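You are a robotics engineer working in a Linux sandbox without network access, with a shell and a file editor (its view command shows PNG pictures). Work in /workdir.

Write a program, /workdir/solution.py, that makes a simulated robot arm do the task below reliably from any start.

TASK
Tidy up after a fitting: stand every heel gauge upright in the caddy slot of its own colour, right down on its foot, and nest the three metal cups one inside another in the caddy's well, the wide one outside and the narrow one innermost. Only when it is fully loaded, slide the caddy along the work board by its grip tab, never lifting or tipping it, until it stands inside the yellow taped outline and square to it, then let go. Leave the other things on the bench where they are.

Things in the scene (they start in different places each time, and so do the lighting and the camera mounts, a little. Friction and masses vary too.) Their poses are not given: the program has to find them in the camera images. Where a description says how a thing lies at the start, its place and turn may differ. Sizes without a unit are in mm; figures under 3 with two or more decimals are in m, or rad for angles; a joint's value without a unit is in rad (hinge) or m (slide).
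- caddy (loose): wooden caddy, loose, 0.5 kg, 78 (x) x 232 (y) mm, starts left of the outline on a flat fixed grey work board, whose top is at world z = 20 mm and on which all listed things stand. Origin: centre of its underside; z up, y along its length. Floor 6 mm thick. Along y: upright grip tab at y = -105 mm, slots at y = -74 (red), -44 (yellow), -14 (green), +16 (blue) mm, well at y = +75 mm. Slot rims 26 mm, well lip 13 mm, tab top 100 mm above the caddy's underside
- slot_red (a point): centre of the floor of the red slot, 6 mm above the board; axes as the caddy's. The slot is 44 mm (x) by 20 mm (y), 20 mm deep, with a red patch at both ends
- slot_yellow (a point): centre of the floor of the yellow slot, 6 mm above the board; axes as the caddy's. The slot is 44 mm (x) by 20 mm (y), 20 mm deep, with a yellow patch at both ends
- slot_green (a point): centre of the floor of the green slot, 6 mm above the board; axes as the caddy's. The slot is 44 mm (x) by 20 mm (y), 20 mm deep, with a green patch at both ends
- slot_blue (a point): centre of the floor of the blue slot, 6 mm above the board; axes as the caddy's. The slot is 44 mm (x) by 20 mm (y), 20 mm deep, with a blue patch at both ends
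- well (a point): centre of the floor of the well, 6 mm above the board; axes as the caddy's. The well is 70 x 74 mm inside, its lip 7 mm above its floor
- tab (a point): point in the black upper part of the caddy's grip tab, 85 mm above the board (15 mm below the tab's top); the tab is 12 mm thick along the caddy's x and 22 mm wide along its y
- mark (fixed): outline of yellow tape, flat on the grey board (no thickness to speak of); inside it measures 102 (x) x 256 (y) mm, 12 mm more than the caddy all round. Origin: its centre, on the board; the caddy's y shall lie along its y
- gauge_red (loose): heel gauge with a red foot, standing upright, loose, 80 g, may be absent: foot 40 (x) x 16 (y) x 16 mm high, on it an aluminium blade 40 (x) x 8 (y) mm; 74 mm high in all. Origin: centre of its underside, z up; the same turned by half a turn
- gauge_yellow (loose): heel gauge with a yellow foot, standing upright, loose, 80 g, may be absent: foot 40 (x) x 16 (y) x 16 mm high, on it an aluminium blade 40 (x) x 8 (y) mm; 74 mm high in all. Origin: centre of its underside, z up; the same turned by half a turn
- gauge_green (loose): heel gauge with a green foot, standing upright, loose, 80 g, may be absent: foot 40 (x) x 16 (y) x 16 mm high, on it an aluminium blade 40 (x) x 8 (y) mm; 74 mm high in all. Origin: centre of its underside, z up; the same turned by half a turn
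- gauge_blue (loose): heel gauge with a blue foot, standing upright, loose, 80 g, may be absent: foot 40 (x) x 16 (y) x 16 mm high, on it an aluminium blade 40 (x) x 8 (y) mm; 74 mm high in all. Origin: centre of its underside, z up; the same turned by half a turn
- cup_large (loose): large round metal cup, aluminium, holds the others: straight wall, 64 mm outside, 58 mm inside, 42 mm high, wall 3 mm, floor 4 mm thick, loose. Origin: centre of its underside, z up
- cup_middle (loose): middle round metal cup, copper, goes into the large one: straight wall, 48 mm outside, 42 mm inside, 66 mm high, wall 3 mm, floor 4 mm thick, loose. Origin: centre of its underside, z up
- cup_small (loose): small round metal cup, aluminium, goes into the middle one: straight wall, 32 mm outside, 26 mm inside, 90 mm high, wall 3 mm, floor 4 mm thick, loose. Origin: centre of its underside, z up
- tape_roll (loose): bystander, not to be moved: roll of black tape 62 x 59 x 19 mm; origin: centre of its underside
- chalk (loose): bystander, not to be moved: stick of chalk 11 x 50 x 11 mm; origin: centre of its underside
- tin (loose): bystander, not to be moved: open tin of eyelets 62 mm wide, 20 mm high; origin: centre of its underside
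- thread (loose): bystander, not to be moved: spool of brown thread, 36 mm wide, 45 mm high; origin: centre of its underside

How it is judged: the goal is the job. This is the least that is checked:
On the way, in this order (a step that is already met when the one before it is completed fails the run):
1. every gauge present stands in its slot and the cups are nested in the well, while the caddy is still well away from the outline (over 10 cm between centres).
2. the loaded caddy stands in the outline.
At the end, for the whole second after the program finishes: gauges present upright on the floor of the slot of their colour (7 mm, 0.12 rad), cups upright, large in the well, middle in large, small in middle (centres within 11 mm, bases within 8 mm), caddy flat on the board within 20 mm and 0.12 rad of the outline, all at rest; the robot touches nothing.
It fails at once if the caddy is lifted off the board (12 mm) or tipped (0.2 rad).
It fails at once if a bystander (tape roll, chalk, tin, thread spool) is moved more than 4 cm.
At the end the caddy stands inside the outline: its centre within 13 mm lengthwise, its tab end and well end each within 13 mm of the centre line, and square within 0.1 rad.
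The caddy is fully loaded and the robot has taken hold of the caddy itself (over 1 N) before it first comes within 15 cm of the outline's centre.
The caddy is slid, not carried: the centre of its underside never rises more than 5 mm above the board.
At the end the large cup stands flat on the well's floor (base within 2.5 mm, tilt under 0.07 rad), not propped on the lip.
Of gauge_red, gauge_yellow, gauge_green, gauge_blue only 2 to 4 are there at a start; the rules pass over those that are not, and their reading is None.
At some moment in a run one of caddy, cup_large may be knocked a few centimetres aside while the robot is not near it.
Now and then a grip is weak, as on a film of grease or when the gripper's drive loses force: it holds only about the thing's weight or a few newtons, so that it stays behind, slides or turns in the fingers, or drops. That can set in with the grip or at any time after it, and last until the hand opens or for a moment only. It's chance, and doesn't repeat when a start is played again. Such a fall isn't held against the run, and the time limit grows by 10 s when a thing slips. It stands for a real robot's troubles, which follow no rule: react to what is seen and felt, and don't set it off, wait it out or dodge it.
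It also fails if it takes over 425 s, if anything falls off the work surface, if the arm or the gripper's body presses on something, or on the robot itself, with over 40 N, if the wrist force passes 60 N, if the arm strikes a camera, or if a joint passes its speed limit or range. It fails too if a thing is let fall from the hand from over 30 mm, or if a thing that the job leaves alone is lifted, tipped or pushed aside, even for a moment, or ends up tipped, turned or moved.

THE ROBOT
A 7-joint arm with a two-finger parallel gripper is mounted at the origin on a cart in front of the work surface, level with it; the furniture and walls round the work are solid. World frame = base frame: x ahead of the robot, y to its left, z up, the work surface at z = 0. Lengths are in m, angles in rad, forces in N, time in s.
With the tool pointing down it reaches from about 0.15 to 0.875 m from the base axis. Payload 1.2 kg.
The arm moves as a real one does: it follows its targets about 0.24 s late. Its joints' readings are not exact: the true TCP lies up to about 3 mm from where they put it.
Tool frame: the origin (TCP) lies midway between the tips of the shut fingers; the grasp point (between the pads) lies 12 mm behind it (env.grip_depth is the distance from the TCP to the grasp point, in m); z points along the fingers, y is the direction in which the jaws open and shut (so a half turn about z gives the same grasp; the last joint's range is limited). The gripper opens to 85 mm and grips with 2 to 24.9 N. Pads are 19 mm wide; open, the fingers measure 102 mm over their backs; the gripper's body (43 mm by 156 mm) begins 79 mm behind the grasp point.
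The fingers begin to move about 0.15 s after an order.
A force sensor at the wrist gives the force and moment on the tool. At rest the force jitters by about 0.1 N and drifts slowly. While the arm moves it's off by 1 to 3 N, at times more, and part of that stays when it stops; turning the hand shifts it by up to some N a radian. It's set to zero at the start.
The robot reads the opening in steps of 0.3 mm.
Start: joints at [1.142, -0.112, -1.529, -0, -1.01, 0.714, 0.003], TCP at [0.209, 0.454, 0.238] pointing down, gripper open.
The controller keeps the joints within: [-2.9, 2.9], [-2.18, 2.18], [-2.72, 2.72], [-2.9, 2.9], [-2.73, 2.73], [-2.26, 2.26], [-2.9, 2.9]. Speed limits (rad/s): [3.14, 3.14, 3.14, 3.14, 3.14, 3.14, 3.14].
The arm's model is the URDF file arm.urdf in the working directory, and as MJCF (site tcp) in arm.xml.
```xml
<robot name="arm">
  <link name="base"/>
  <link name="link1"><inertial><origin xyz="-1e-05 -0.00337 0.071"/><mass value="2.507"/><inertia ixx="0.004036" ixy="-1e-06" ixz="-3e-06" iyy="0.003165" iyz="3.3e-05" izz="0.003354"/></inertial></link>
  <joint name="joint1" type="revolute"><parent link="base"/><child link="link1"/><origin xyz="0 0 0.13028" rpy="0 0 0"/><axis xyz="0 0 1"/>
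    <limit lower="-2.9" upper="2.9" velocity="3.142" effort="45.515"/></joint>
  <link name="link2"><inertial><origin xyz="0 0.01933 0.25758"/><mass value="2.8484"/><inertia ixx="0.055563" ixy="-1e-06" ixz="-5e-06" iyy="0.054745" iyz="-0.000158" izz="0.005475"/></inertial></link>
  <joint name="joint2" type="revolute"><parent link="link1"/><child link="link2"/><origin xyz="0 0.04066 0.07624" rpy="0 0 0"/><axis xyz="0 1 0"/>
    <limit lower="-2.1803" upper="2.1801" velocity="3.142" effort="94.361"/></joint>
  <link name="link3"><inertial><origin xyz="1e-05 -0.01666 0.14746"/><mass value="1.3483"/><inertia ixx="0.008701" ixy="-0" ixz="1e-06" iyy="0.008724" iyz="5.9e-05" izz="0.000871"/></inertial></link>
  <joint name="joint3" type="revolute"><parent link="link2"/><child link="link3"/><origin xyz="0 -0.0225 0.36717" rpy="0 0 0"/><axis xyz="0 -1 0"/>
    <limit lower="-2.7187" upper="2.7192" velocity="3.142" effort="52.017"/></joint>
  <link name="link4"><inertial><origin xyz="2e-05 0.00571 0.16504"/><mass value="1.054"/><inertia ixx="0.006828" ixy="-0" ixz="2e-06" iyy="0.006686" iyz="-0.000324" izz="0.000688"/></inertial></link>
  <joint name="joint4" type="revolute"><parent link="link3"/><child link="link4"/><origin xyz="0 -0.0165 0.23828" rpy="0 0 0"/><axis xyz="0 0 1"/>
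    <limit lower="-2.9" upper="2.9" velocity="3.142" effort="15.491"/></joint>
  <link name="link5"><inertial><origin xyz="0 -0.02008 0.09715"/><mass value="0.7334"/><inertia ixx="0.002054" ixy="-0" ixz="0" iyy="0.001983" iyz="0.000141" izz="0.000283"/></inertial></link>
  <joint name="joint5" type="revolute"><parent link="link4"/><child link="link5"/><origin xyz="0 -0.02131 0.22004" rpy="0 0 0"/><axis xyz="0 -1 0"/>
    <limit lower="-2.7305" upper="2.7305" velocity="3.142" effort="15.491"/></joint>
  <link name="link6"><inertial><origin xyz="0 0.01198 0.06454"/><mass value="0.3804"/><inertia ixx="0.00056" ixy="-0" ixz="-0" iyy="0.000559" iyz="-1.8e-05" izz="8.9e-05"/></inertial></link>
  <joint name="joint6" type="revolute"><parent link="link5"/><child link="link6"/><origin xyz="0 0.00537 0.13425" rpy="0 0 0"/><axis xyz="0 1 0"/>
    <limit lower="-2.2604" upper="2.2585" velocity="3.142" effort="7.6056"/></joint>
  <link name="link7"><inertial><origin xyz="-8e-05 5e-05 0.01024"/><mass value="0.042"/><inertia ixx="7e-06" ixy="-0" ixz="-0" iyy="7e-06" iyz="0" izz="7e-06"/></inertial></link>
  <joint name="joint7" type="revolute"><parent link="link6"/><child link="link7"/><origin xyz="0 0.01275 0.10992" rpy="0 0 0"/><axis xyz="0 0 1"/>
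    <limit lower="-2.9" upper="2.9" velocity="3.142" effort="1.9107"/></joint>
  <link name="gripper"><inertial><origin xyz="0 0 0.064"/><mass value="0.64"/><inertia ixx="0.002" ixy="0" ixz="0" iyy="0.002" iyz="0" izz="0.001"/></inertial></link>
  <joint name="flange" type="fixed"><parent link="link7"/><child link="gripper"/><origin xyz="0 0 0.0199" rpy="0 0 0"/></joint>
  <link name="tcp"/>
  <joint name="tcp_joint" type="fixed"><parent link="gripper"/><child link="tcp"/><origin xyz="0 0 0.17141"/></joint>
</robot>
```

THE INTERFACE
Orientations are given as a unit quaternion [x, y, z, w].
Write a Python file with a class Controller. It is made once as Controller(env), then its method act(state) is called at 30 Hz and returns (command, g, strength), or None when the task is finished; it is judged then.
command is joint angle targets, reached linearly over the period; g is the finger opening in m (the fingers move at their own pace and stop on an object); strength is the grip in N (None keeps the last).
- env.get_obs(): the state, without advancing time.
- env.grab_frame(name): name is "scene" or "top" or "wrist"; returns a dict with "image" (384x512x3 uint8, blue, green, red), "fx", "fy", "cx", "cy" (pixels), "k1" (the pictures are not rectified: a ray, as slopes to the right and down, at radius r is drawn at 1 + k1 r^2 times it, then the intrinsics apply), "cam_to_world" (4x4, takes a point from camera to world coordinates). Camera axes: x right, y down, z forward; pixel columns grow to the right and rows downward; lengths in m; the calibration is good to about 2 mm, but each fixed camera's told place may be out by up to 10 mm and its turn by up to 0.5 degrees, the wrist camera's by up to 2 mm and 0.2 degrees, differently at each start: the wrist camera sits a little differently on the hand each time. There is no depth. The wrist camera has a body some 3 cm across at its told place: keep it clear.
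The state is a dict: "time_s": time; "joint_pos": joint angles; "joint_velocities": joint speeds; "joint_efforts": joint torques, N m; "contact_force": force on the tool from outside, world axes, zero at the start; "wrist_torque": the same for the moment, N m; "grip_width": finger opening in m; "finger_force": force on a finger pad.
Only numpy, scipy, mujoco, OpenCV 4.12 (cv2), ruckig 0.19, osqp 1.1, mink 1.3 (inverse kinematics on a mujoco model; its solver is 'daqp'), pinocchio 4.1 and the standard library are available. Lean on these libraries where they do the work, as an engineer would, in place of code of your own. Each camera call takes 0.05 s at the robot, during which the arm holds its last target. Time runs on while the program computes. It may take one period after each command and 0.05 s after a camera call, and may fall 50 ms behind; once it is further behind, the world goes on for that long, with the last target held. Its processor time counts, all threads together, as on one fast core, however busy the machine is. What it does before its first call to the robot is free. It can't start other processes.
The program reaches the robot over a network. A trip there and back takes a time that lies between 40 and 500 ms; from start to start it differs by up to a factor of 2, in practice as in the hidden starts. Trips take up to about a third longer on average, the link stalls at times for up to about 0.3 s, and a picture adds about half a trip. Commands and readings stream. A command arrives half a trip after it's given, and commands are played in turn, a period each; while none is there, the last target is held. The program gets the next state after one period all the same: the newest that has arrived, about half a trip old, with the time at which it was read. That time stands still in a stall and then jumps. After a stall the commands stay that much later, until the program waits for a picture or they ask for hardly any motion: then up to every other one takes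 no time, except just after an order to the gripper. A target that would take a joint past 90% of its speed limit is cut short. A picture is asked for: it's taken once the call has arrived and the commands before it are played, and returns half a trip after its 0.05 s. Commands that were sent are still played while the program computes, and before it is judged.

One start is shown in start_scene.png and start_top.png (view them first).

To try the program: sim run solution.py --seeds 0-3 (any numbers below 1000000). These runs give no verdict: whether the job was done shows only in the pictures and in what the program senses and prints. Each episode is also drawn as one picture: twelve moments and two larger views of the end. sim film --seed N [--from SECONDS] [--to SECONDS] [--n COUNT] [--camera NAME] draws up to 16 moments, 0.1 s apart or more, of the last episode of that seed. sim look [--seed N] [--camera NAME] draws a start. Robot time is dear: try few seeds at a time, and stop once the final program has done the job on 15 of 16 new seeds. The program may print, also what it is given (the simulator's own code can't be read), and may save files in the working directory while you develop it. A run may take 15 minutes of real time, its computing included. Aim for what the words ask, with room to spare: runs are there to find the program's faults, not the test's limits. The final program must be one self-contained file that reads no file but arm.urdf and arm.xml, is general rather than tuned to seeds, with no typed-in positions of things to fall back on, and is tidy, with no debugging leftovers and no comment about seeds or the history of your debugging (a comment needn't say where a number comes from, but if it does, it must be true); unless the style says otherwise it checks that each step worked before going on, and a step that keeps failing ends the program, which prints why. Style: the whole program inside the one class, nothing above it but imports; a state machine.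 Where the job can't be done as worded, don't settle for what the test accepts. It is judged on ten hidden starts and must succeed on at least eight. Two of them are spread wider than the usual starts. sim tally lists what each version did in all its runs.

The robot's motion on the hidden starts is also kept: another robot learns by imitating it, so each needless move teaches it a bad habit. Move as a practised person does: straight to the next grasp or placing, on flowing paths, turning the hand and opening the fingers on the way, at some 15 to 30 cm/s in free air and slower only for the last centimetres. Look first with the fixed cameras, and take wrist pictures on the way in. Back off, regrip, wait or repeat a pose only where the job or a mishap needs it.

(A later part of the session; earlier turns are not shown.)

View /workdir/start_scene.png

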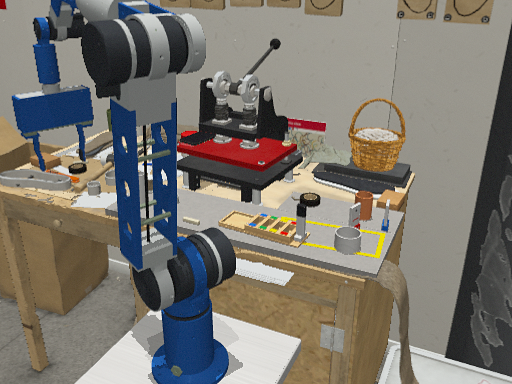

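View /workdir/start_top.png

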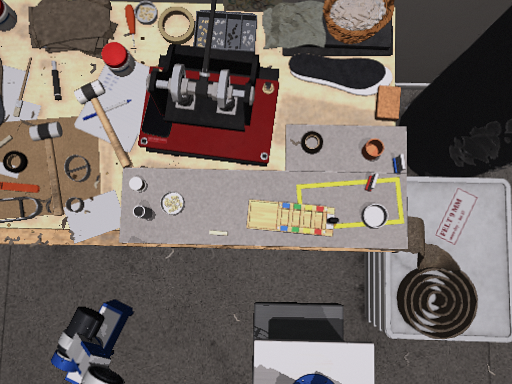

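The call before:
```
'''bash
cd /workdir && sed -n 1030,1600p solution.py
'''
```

```text
        doubts = np.hstack([np.full(len(clouds[name]), doubt * (name in ("caddy", *self.loaded))) for name in clouds])
        cloud = np.vstack(list(clouds.values()))
        reach = max(opening, self.opening) / 2 + 0.004
        probes = [((0, reach, 0), 0.028, 0.02), ((0, -reach, 0), 0.028, 0.02), (self.mount[:3, 3], 0.03, 0.035),
                  ((0, 0.06, -0.08), 0.035, 0.02), ((0, -0.06, -0.08), 0.035, 0.02), ((0, 0, -0.3), 0.09, 0.1)]
        if self.held is not None:
            radius = max(self._width(self.thing) / 2, 0.02)
            margin = 0.028 + radius * (self.held[2, 2] > -0.95)
            probes += [(self._apply(self.held, np.array((0, 0, z))), radius + 0.022, margin)
                       for z in (0, self._height(self.thing))]
        hands, needed = np.array(hands), []
        for offset, radius, margin in probes:
            arms = hands[:, :3, :3] @ offset
            near = cdist(hands[:, :2, 3] + arms[:, :2], cloud[:, :2]) < radius + doubts
            needed.append(np.max(near * cloud[:, 2], axis=1, initial=self.board_z) + margin - arms[:, 2])
        return np.max(needed, axis=0)

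    def _travel(self, goal, opening=None, watch=None, speed=TRAVEL_SPEED):
        """One arc up, across and down to the goal (or as low above it as is safe), turning the
        hand and setting the fingers on the way."""
        shift, turn = self._difference(self.target, goal)
        across = self._leg((*shift[:2], 0), speed, turn)
        needed = self._needed_height(self._between(self.target, goal, across.progress), opening or 0.0)
        start, end = self.target[2, 3], max(goal[2, 3], needed[-1])
        peak = max(needed.max(), start, end)
        up, down = self._leg((0, 0, peak - start), speed), self._leg((0, 0, end - peak), speed)
        # The margin is not needed until the hand has begun to move sideways.
        early = needed - 0.015 * np.clip(1 - across.progress * across.length / 0.01, 0, 1)
        across.start = max(np.max((self._time_to(up, early - start) - across.times)[early > start], initial=0), 0)
        waits = across.start + across.times - self._time_to(down, peak - needed)
        down.start = max(np.max(waits[needed > end], initial=0), up.duration - 0.2,
                         across.start + across.duration + 0.15 - down.duration)
        return (yield from self._play([up, across, down], watch, opening and (across.start, opening)))

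    # ------------------------------------------------------------------ models of the scene

    def _shapes(self):
        """Each thing's parts, in mm: boxes (centre, size) and tubes (radii, bottom, top), with
        the paint of their sides and of their top."""
        def box(centre, size, side=None, top=None):
            return SimpleNamespace(centre=np.array(centre) / 1e3, half=np.array(size) / 2e3,
                                   outer=None, side=side, top=top or side)

        def tube(outer, inner, low, high, side=None, top=None):
            part = box((0, 0, (low + high) / 2), (2 * outer, 2 * outer, high - low), side, top)
            part.outer, part.inner = outer / 1e3, inner / 1e3
            return part

        caddy = [box((0, 0, 3), (78, 232, 6), "wood"), box((0, 114, 9.5), (78, 4, 7)),
                 box((0, -105, 39), (12, 20, 66)), box((0, -105, 86), (12, 22, 28), "black")]
        caddy += [box((0, y, 16), (44, 10, 20)) for y in (-89, -59, -29, 1, 31)]
        mark = []
        for s in (-1, 1):
            caddy += [box((30.5 * s, -29, 16), (17, 130, 20)), box((37 * s, 74, 9.5), (4, 76, 7))]
            caddy += [box((30.5 * s, y * 1e3, 26.5), (13, 19.2, 0), c) for c, y in self.SLOT_Y.items()]
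            mark += [box((57 * s, 0, 0), (12, 280, 0), "yellow"), box((0, 134 * s, 0), (102, 12, 0), "yellow")]
        shapes = {
            "caddy": caddy, "mark": mark,
            "tape_roll": [tube(30, 17, 0, 19, "black")],
            "tin": [tube(31, 29.5, 0, 20, "metal"), tube(22, 0, 0, 8, None, "cream")],
            "thread": [tube(18, 0, 42, 45, None, "shiny"), tube(15, 0, 3, 42), tube(18, 0, 0, 3)],
            "chalk": [box((0, 0, 5.5), (11, 50, 11), "cream")],
            "hand": [box((0, 0, -131), (43, 156, 80)), tube(35, 0, -265, -171), tube(85, 0, -345, -265)],
            "camera": [box((0, 0, 0), (34, 34, 34))], "column": [tube(65, 0, 0, 700)]}
        for name, (radius, height) in self.CUPS.items():
            side, rim = ("copper", "copper") if name == "cup_middle" else ("metal", "shiny")
            r = radius * 1e3
            shapes[name] = [tube(r, r - 3, 0, height * 1e3, side, rim), tube(r - 3, 0, 0.5, 4, side)]
        for name, colour in zip(self.GAUGES, self.SLOT_Y):
            shapes[name] = [box((0, 0, 7.9), (39.3, 15.5, 14.6), colour),
                            box((0, 0, 44.35), (39.3, 7.5, 58.3), "metal", "shiny")]
        for name, s in (("left", 1), ("right", -1)):
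            shapes[name] = [box((0, 4.5 * s, -15.5), (19, 8, 31)), box((0, 8.5 * s, -54), (19, 10, 46)),
                            box((0, 20 * s, -84), (21, 36, 14))]
        shapes["board"] = [box((1e3 * np.mean(xs), 1e3 * np.mean(ys), 10), (1e3 * np.ptp(xs), 1e3 * np.ptp(ys), 20),
                               "metal") for xs, ys in self.BOARD]
        turn = Rotation.from_euler("z", -self.PRESS_YAW)
        shapes["press"] = [box(1e3 * (turn.apply((x, y, 0)) + np.array(size) / 2), 1e3 * np.array(size))
                           for x, y, *size in self.PRESS]
        return shapes

    def _build_twin(self):
        """The MuJoCo copy of the scene, for sight lines. A hollow tube is a ring of staves."""
        spec, box = mujoco.MjSpec(), mujoco.mjtGeom.mjGEOM_BOX
        for name, parts in self.shapes.items():
            body = spec.worldbody.add_body(name=name, mocap=True)
            for part in parts:
                if part.outer and part.inner:
                    middle, wall = (part.outer + part.inner) / 2, part.outer - part.inner
                    for a in np.arange(20) * np.pi / 10:
                        body.add_geom(type=box, pos=part.centre + middle * np.array((np.cos(a), np.sin(a), 0)),
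                                      quat=(np.cos(a / 2), 0, 0, np.sin(a / 2)),
                                      size=(wall / 2.4, middle * 0.16, part.half[2]))
                elif part.outer:
                    body.add_geom(type=mujoco.mjtGeom.mjGEOM_CYLINDER, pos=part.centre, size=(part.outer, part.half[2], 0))
                elif part.half[2]:
                    body.add_geom(type=box, pos=part.centre, size=part.half)
        self.twin = spec.compile()
        self.twin_data = mujoco.MjData(self.twin)

    def _arrange_twin(self, poses):
        """Puts the given bodies in place and all others out of the way."""
        self.twin_data.mocap_pos[:] = (0, 0, -5)
        for name, pose in poses.items():
            index = self.twin.body(name).mocapid[0]
            self.twin_data.mocap_pos[index] = pose[:3, 3]
            mujoco.mju_mat2Quat(self.twin_data.mocap_quat[index], pose[:3, :3].ravel())
        mujoco.mj_kinematics(self.twin, self.twin_data)

    def _hand_bodies(self, hand, opening):
        return {"hand": hand, "camera": hand @ self.mount,
                "left": hand @ self._pose((0, opening / 2, 0)),
                "right": hand @ self._pose((0, -opening / 2, 0))}

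    def _sample_shape(self, parts, step):
        """Points on a shape's edges with their directions, and points on its painted faces."""
        edges, spots, axes = [], [], np.eye(3)

        def along(half, spacing):
            count = max(int(round(2 * half / spacing)), 1)
            return ((np.arange(count) + 0.5) * 2 / count - 1) * half

        def ring(radius, z, spacing):
            angles = along(np.pi, spacing / radius)
            return [(np.array((radius * np.cos(a), radius * np.sin(a), z)),
                     np.array((-np.sin(a), np.cos(a), 0))) for a in angles]

        for part in parts:
            c, h = part.centre, part.half
            if part.outer is None:
                for i, j, k in ((0, 1, 2), (1, 2, 0), (2, 0, 1)):
                    for a, b in {(s * h[j], t * h[k]) for s in (-1, 1) for t in (-1, 1)} if h[i] else ():
                        spacing = min(step, h[i] / 3) if part.top and h[2] else step if part.top else 2.5 * step
                        edges += [(c + u * axes[i] + a * axes[j] + b * axes[k], axes[i])
                                  for u in along(h[i], spacing)]
                    for w in {-h[i], h[i]} if h[j] and h[k] else ():
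                        ledge = part.side in self.SLOT_Y and i == 2 and w > 0       # the top of a gauge's foot
                        spacing = step if ledge else max(2 * step, np.sqrt(h[j] * h[k]) / 2.5)
                        spots += [(c + w * axes[i] + a * axes[j] + b * axes[k],
                                   part.top if i == 2 and w >= 0 else part.side)
                                  for a in along(h[j], spacing) for b in along(h[k], spacing)]
                continue
            low, high = c[2] - h[2], c[2] + h[2]
            if part.inner or part.top != "cream":
                edges += ring(part.outer, high, step) + ring(part.outer, low, step)
            if part.inner:
                edges += ring(part.inner, high, step)
            middle, half = (part.outer + part.inner) / 2, (part.outer - part.inner) / 2
            for r in middle + along(half, 2 * step):
                spots += [(p, part.top) for p, _ in ring(r, high, 2 * step)]
                spots += [(p, part.side) for p, _ in ring(r, low, 2 * step)]
            for r, z in itertools.product({part.outer, part.inner} - {0}, c[2] + along(h[2], 4 * step)):
                spots += [(p, part.side) for p, _ in ring(r, z, 3 * step)]
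        spots = [(p, self._layer(paint)) for p, paint in spots if paint]
        return SimpleNamespace(points=np.array([p for p, _ in edges]), directions=np.array([d for _, d in edges]),
                               spots=np.array([p for p, _ in spots]), layers=np.array([n for _, n in spots]))

    # ------------------------------------------------------------------ geometry

    @staticmethod
    def _pose(position=(0, 0, 0), rotvec=(0, 0, 0)):
        pose = np.eye(4)
        pose[:3, :3] = cv2.Rodrigues(np.array(rotvec, float))[0]
        pose[:3, 3] = position
        return pose

    @staticmethod
    def _apply(pose, points):
        return points @ pose[:3, :3].T + pose[:3, 3]

    @staticmethod
    def _yaw(pose):
        return np.arctan2(pose[1, 0], pose[0, 0])

    @staticmethod
    def _upright(pose):
        return pose[2, 2] > 0.99

    def _raised(self, pose, height):
        return self._pose((0, 0, height)) @ pose

    def _standing(self, pose, z=None):
        """The pose set upright, on the board or at height `z`."""
        return self._pose((*pose[:2, 3], self.board_z if z is None else z), (0, 0, self._yaw(pose)))

    @staticmethod
    def _difference(start, goal):
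        """The shift and the turn (as a rotation vector) from one pose to another."""
        return goal[:3, 3] - start[:3, 3], Rotation.from_matrix(goal[:3, :3] @ start[:3, :3].T).as_rotvec()

    def _shifted(self, pose, shift, turn):
        """The pose moved, and turned about its own origin."""
        return self._pose(pose[:3, 3] + shift, turn) @ self._pose(-pose[:3, 3]) @ pose

    def _between(self, start, goal, shares):
        shift, turn = self._difference(start, goal)
        return [self._shifted(start, share * shift, share * turn) for share in shares]

    @staticmethod
    def _grid(reach, step):
        """Offsets along x, y and z that fill a box of the given half sizes."""
        lines = [np.arange(-round(r / step), round(r / step) + 1) * step for r in reach]
        return np.stack(np.meshgrid(*lines), -1).reshape(-1, 3)

    # ------------------------------------------------------------------ perception

    def _prepare(self, frame):
        """Turns a picture into layers: one per edge direction, then one per paint."""
        view = SimpleNamespace(**frame)
        view.eye, view.from_world = view.cam_to_world[:3, 3], np.linalg.inv(view.cam_to_world)
        view.blockers, view.cache = {}, {}
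        image = view.image.astype(np.float32)
        smooth = cv2.GaussianBlur(image, (3, 3), 0.6)
        gx, gy = (cv2.Sobel(smooth, cv2.CV_32F, *order, scale=1 / 8) for order in ((1, 0), (0, 1)))
        xx, xy, yy = (cv2.transform(a * b, np.ones((1, 3))) for a, b in ((gx, gx), (gx, gy), (gy, gy)))
        view.tensor = cv2.merge((xx, xy, yy))
        energy = xx + yy + 1e-3
        strength = energy / (energy + 12) * np.sqrt(energy / cv2.dilate(energy, np.ones((3, 3))))
        cos2, sin2 = (xx - yy) / energy, 2 * xy / energy
        layers = []
        for angle in np.arange(self.EDGE_BINS) * 2 * np.pi / self.EDGE_BINS:
            agreement = cv2.addWeighted(cos2, np.cos(angle), sin2, np.sin(angle), 0)
            layers.append(strength * np.maximum(2 * agreement - 1, 0))

        def above(values, limit, width):
            return np.clip((values - limit) / width + 0.5, 0, 1)

        hue, saturation, value = cv2.split(cv2.cvtColor(image, cv2.COLOR_BGR2HSV))
        hue[hue > 300] -= 360
        paint = {name: above(-np.abs(hue - centre), -width, 4) * above(value, 30, 10)
                 * above(-np.abs(saturation - (low + high) / 2), (low - high) / 2, 0.1)
                 for name, (centre, width, low, high) in self.HUES.items()}
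        paint["black"] = above(-value, -85, 40)
        paint["metal"] = above(-saturation, -0.2, 0.1) * above(value, 45, 20)
        surroundings = cv2.medianBlur(value[::4, ::4].astype(np.uint8), 11)
        surroundings = cv2.resize(surroundings, value.shape[::-1]).astype(np.float32) + 1
        paint["shiny"] = paint["metal"] * above(value / surroundings, 1.08, 0.16)
        view.layers = np.stack(layers + [paint[name] for name in self.PAINTS])
        return view

    def _layer(self, paint):
        return self.EDGE_BINS + self.PAINTS.index(paint)

    def _blank(self, view, name, pose, layers=slice(None)):
        """Makes the layers non-committal where a body's boxes appear."""
        covered = np.zeros(view.image.shape[:2], np.uint8)
        for part in self.shapes[name]:
            corners = self._apply(pose, part.centre + self._grid((1, 1, 1), 1) * (part.half + 0.001))
            cv2.fillConvexPoly(covered, cv2.convexHull(np.round(self._project(view, corners)).astype(np.int32)), 1)
        view.layers[layers, covered > 0] = 0.15
        view.cache.clear()

    @staticmethod
    def _to_pixels(view, x, y, z):
        x, y = x / z, y / z
        scale = 1 + np.float32(view.k1) * np.minimum(x * x + y * y, 2)
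        return (x * scale * np.float32(view.fx) + np.float32(view.cx),
                y * scale * np.float32(view.fy) + np.float32(view.cy))

    def _project(self, view, points):
        return np.stack(self._to_pixels(view, *self._apply(view.from_world, points).T), -1)

    def _features(self, view, name, pose, others):
< truncated 75 characters > in the world frame,
        with the edges' normals in the picture. `others` are the bodies that may hide them."""
        eye, model = view.eye, self.models[name]
        points, directions = [model.points], [model.directions]
        wall = self.shapes[name][0]
        x, y, _ = self._apply(np.linalg.inv(pose), eye)
        if wall.outer and np.hypot(x, y) > wall.outer:
            for side in (-1, 1):
                angle = np.arctan2(y, x) + side * np.arccos(wall.outer / np.hypot(x, y))
                heights = np.arange(0.002 - wall.half[2], wall.half[2], 0.004)
                points.append(wall.centre + [(wall.outer * np.cos(angle), wall.outer * np.sin(angle), z)
                                             for z in heights])
                directions.append(np.tile((0, 0, 1), (len(heights), 1)))
        directions = np.vstack(directions) @ pose[:3, :3].T
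        count = len(directions)
        points = self._apply(pose, np.vstack(points + [model.spots]))
        rays = points - eye
        ranges = np.linalg.norm(rays, axis=1)
        rays /= ranges[:, None]
        self._arrange_twin({**others, name: pose})
        hit, reached = np.empty(len(rays), np.int32), np.empty(len(rays))
        mujoco.mj_multiRay(self.twin, self.twin_data, eye, rays.ravel(), None, True, -1,
                           hit, reached, None, len(rays), 3.0)
        pixels = self._project(view, points)
        seen = ((hit < 0) | (reached > ranges - 0.0015)) & np.all((pixels > 3) & (pixels < (508, 380)), axis=1)
        edges = seen[:count] & (np.abs(np.sum(directions * rays[:count], axis=1)) < 0.985)
        tangents = self._project(view, points[:count] + 1e-3 * directions) - pixels[:count]
        angles = np.arctan2(-tangents[edges, 0], tangents[edges, 1])
        bins = np.round(angles / np.pi * self.EDGE_BINS).astype(int) % self.EDGE_BINS
        return SimpleNamespace(edges=points[:count][edges], normals=np.c_[np.cos(angles), np.sin(angles)], bins=bins,
                               spots=points[count:][seen[count:]], layers=model.layers[seen[count:]])

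    def _scores(self, view, features, offsets, slack=0, most=400):
        """How well the picture bears the features out (0 to 1) when they are shifted by each
        offset, allowing `slack` pixels of misfit: a geometric mean over edges and each paint."""
        if slack not in view.cache:
            kernel = np.ones((2 * slack + 1,) * 2)
            view.cache[slack] = np.stack([cv2.dilate(a, kernel) for a in view.layers]) if slack else view.layers
        paints = np.unique(features.layers)
        shares = np.array([1 if self.PAINTS[n - self.EDGE_BINS] in ("metal", "shiny") else 2.5 for n in paints])
        groups = [(features.edges, features.bins, 0.5, most)]
        groups += [(features.spots[features.layers == n], features.layers[features.layers == n],
                    0.5 * share / shares.sum(), most // len(paints) + 1) for n, share in zip(paints, shares)]
        shifts = (offsets @ view.from_world[:3, :3].T).astype(np.float32).T
        height, width = view.image.shape[:2]
        scores = np.ones(len(offsets))
        for points, layers, weight, limit in groups:
            pick = np.linspace(0, len(points) - 1, min(len(points), limit)).astype(int)
            points = self._apply(view.from_world, points[pick]).astype(np.float32).T
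            u, v = self._to_pixels(view, *(shift[:, None] + point for shift, point in zip(shifts, points)))
            rows = np.clip(v + 0.5, 0, height - 1).astype(np.int32) + layers[pick].astype(np.int32) * height
            values = view.cache[slack].ravel().take(rows * width + np.clip(u + 0.5, 0, width - 1).astype(np.int32))
            scores *= (0.03 + values.sum(axis=1) / max(len(pick), 1)) ** weight
        return scores

    def _others(self, view, name):
        return {n: p for n, p in {**self.poses, **view.blockers}.items() if n != name}

    def _best(self, view, name, poses, offsets, slack, others, most=400):
        """The best of the poses, shifted by the best of the offsets, and its score."""
        results = []
        for pose in poses:
            scores = self._scores(view, self._features(view, name, pose, others), offsets, slack, most)
            results.append((self._pose(offsets[scores.argmax()]) @ pose, scores.max()))
        return max(results, key=lambda result: result[1])

    def _turned(self, pose, reach, step):
        """The pose turned about the vertical in steps, up to `reach` either way."""
        return [self._shifted(pose, 0, (0, 0, a)) for a in self._grid((reach, 0, 0), step)[:, 0]]

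    def _search(self, view, name, guess, reach, turn):
        """Coarse-to-fine search over the board within `reach` and `turn` of a guess."""
        pixel = np.linalg.norm(guess[:3, 3] - view.eye) / view.fx
        radius = np.linalg.norm(self.models[name].points[:, :2], axis=1).max()
        if name in self.CUPS and guess[2, 2] > 0.9:
            turn = 0
        slack = int(np.clip(reach / pixel / 14, 1, 3))
        pose, others = guess, self._others(view, name)
        for slack, step, most in ((slack, 1.7 * slack * pixel, 80), (0, 0.8 * pixel, 240)):
            angle = 1.5 * step / radius
            pose, score = self._best(view, name, self._turned(pose, turn, angle),
                                     self._grid((reach, reach, 0), step), slack, others, most)
            reach, turn = 1.6 * step, min(turn, angle)
        return pose, score

    def _match(self, view, features, reach):
        """Looks across each model edge for the picture's edge, up to `reach` pixels away. Returns
        the matched points, their normals and where along the normals the edges were found."""
        steps = np.arange(-reach - 0.5, reach + 1, 0.5)
        normals, pixels = features.normals, self._project(view, features.edges)
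        lines = (pixels[:, None] + steps[:, None] * normals[:, None]).astype(np.float32)
        xx, xy, yy = cv2.remap(view.tensor, lines, None, cv2.INTER_CUBIC).transpose(2, 0, 1)
        nx, ny = normals.T[:, :, None]
        across = np.maximum(xx * nx * nx + 2 * xy * nx * ny + yy * ny * ny, 1e-3)
        before, middle, after = across[:, :-2], across[:, 1:-1], across[:, 2:]
        peaks = (middle >= before) & (middle > after) & (middle > 0.75 * (xx + yy)[:, 1:-1])
        merit = peaks * middle / (middle + 12) * np.exp(-0.5 * (steps[1:-1] / reach) ** 2)
        rows = np.flatnonzero(merit.max(axis=1) > 0.3)
        peak = merit[rows].argmax(axis=1)
        a, b, c = (np.sqrt(values[rows, peak]) for values in (before, middle, after))
        offsets = steps[peak + 1] + 0.25 * (a - c) / (a - 2 * b + c - 1e-6)
        return features.edges[rows], normals[rows], np.sum(pixels[rows] * normals[rows], axis=1) + offsets

    def _share_seen(self, view, features, chosen):
        """The share of the chosen edge points at which the picture has an edge."""
        subset = SimpleNamespace(edges=features.edges[chosen], normals=features.normals[chosen])
        return len(self._match(view, subset, 1.0)[0]) / chosen.sum() if chosen.any() else 0.0

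    def _fit(self, view, name, pose, spread, frame=None):
        """Sub-pixel fit of a thing's edges. `spread` says how far the pose may be out along and
        about the axes of `frame` (by default the world's axes at the thing's origin)."""
        frame = self._pose(pose[:3, 3]) if frame is None else frame
        relative, spread, shift = np.linalg.inv(frame) @ pose, np.array(spread), np.zeros(6)
        others = self._others(view, name)

        def moved(x):
            return frame @ self._pose(*(x * spread).reshape(2, 3)) @ relative

        def misfit(x, local, normals, found):
            pixels = self._project(view, self._apply(moved(x), local))
            return np.r_[(np.sum(pixels * normals, axis=1) - found) / 0.6, x]

        for reach, loss in ((4.0, "soft_l1"), (2.5, "cauchy"), (1.5, "cauchy")):
            features = self._features(view, name, moved(shift), others)
            if len(features.edges) < 8:
                break
            points, normals, found = self._match(view, features, reach)
            local = self._apply(np.linalg.inv(moved(shift)), points)
            shift = least_squares(misfit, shift, bounds=(-4, 4), loss=loss, max_nfev=8, args=(local, normals, found)).x
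        return moved(shift)

    def _support(self, view, name, pose, slack=1):
        """How well a picture bears out a pose, from 0 to 1."""
        features = self._features(view, name, pose, self._others(view, name))
        return self._scores(view, features, np.zeros((1, 3)), slack)[0]

    def _register(self, view):
        """Corrects a fixed camera's told pose by fitting the board's edges."""
        camera = view.cam_to_world
        offsets = self._grid((0.03, 0.03, 0), 0.002) @ camera[:3, :3].T
        board, _ = self._best(view, "board", [np.eye(4)], offsets, 1, self._others(view, "board"))
        board = self._fit(view, "board", board, (0.005,) * 3 + (0.004,) * 3, camera)
        view.cam_to_world = np.linalg.inv(board) @ camera
        view.eye, view.from_world = view.cam_to_world[:3, 3], np.linalg.inv(view.cam_to_world)

    def _on_board(self, points, margin):
        """Which points lie at least `margin` inside the board's edges."""
        def inside(x, y):
            return np.any([(x >= xs[0]) & (x <= xs[1]) & (y >= ys[0]) & (y <= ys[1]) for xs, ys in self.BOARD], axis=0)

        return np.all([inside(points[..., 0] + a, points[..., 1] + b)
                       for a, b in itertools.product((-margin, margin), repeat=2)], axis=0)

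    def _board_points(self, step, margin):
        low, high = np.min(self.BOARD, axis=(0, 2)), np.max(self.BOARD, axis=(0, 2))
        points = np.r_[(low + high) / 2, 0] + self._grid((*(high - low) / 2, 0), step)
        return points[self._on_board(points, margin)]

    def _candidates(self, view, name, stances, count):
        """The best few places on the board for a thing in one of the stances (poses at x = y = 0),
        each refined, as (pose, score)."""
        step = 0.007 if name in ("caddy", "mark") else 0.004
        places = self._board_points(step, 0.012)
        places = places[~self._occupied(places, name, 0.015)]
        places = places[np.argsort(places[:, 1])]
        scores = []
        for strip in np.array_split(places, 5):
            centre = strip.mean(axis=0)
            scores.append([self._scores(view, self._features(view, name, self._pose(centre) @ stance, {}),
                                        strip - centre, 1, 36) for stance in stances])
        scores = np.hstack(scores)
        which, scores = scores.argmax(axis=0), scores.max(axis=0)
        found = []
        for _ in range(count):
            i = scores.argmax()
            scores[np.linalg.norm(places - places[i], axis=1) < 0.025] = 0
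            found.append(self._search(view, name, self._pose(places[i]) @ stances[which[i]], 2.5 * step,
                                      np.pi / len(stances) * (len(stances) > 1)))
        return sorted(found, key=lambda result: -result[1])

    def _stances(self, name):
        """The ways a thing can stand on the board, as poses at x = y = 0."""
        upright = self._pose((0, 0, self.board_z))
        if name in ("caddy", "mark"):
            return self._turned(upright, 0.7, 0.08)
        return [upright] if self.shapes[name][0].outer else self._turned(upright, 1.45, 0.26)

    def _fallen_stances(self, name):
        """The ways a gauge or cup may lean or lie on the board, as poses at x = y = 0."""
        tilts = [(a, 0, 0) for a in (0.3, 0.8, 1.25, np.pi / 2)]
        yaws = np.arange(24) * np.pi / 12
        if name in self.GAUGES:
            tilts = [(a, 0, 0) for a in (0.3, 0.7, 1.15, 1.64)] + [(0, a, 0) for a in (0.4, 1.0, np.pi / 2)]
        return [self._resting(name, self._pose(rotvec=(0, 0, yaw)) @ self._pose(rotvec=tilt), self.board_z)
                for tilt in tilts for yaw in yaws]

    def _resting(self, name, turn, z):
        """The pose of a thing so turned, with its middle at x = y = 0 and its lowest point at `z`."""
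        lowest = min((self.models[name].points @ turn[2, :3]).min(), 0)
        return self._pose((*-self._centre(name, turn)[:2], z - lowest)) @ turn

    def _occupied(self, points, name, margin):
        """Which points lie within `margin` of the footprint of something other than `name`."""
        taken = np.zeros(len(points), bool)
        for other in self.poses.keys() - {name, "mark", "press"} if name != "mark" else ():
            outline = cv2.boxPoints(cv2.minAreaRect(self._cloud(other)[:, :2].astype(np.float32)))
            inside = np.ones(len(points), bool)
            for side in (outline[1] - outline[0], outline[2] - outline[1]):
                length = np.linalg.norm(side)
                inside &= np.abs((points[:, :2] - outline.mean(axis=0)) @ side) < length * (length / 2 + margin)
            taken |= inside
        return taken

    def _cloud(self, name):
        return self._apply(self.poses[name], self.models[name].points)

    def _rating(self, scene, name, pose, score):
        """A score from the top view, amended by what the side view shows of the same pose, and
        marked down if the thing would jut out over the board's edge."""
        features, model = self._features(scene, name, pose, self._others(scene, name)), self.models[name]
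        tells = len(features.edges) > 0.2 * len(model.points)
        if name in self.GAUGES:
            tells = tells and np.sum(features.layers == self._layer(name.split("_")[1])) >= 8
        if tells:
            score += np.clip(self._search(scene, name, pose, 0.008, 0.1)[1] - 0.4, -0.15, 0.35) / 2
        juts = name not in ("caddy", "mark") and not self._on_board(self._apply(pose, model.points), 0.0).all()
        return score - 0.1 * juts

    def _find_all(self, top, scene):
        """Finds everything on the board, the most distinctive things first. Within a group the
        best rated match has first claim on a place."""
        for group in (("caddy",), ("mark",), ("tape_roll", "cup_middle"), ("cup_large", "tin"),
                      (*self.GAUGES, "chalk"), ("thread",), ("cup_small",)):
            rated = [(self._rating(scene, name, pose, score), name, pose) for name in group
                     for pose, score in self._candidates(top, name, self._stances(name), 4)]
            for rating, name, pose in sorted(rated, key=lambda entry: -entry[0]):
                free = name not in self.poses and not self._occupied(pose[None, :3, 3], name, 0.01)[0]
                if free and rating > (0.5 if name == "chalk" else 0.36):
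                    self.poses[name] = self._fit(top, name, pose, self.ON_BOARD)
            if "mark" in group and "mark" in self.poses:
                for view, paint in itertools.product((top, scene), ("yellow", "cream")):
                    self._blank(view, "mark", self.poses["mark"], self._layer(paint))
```

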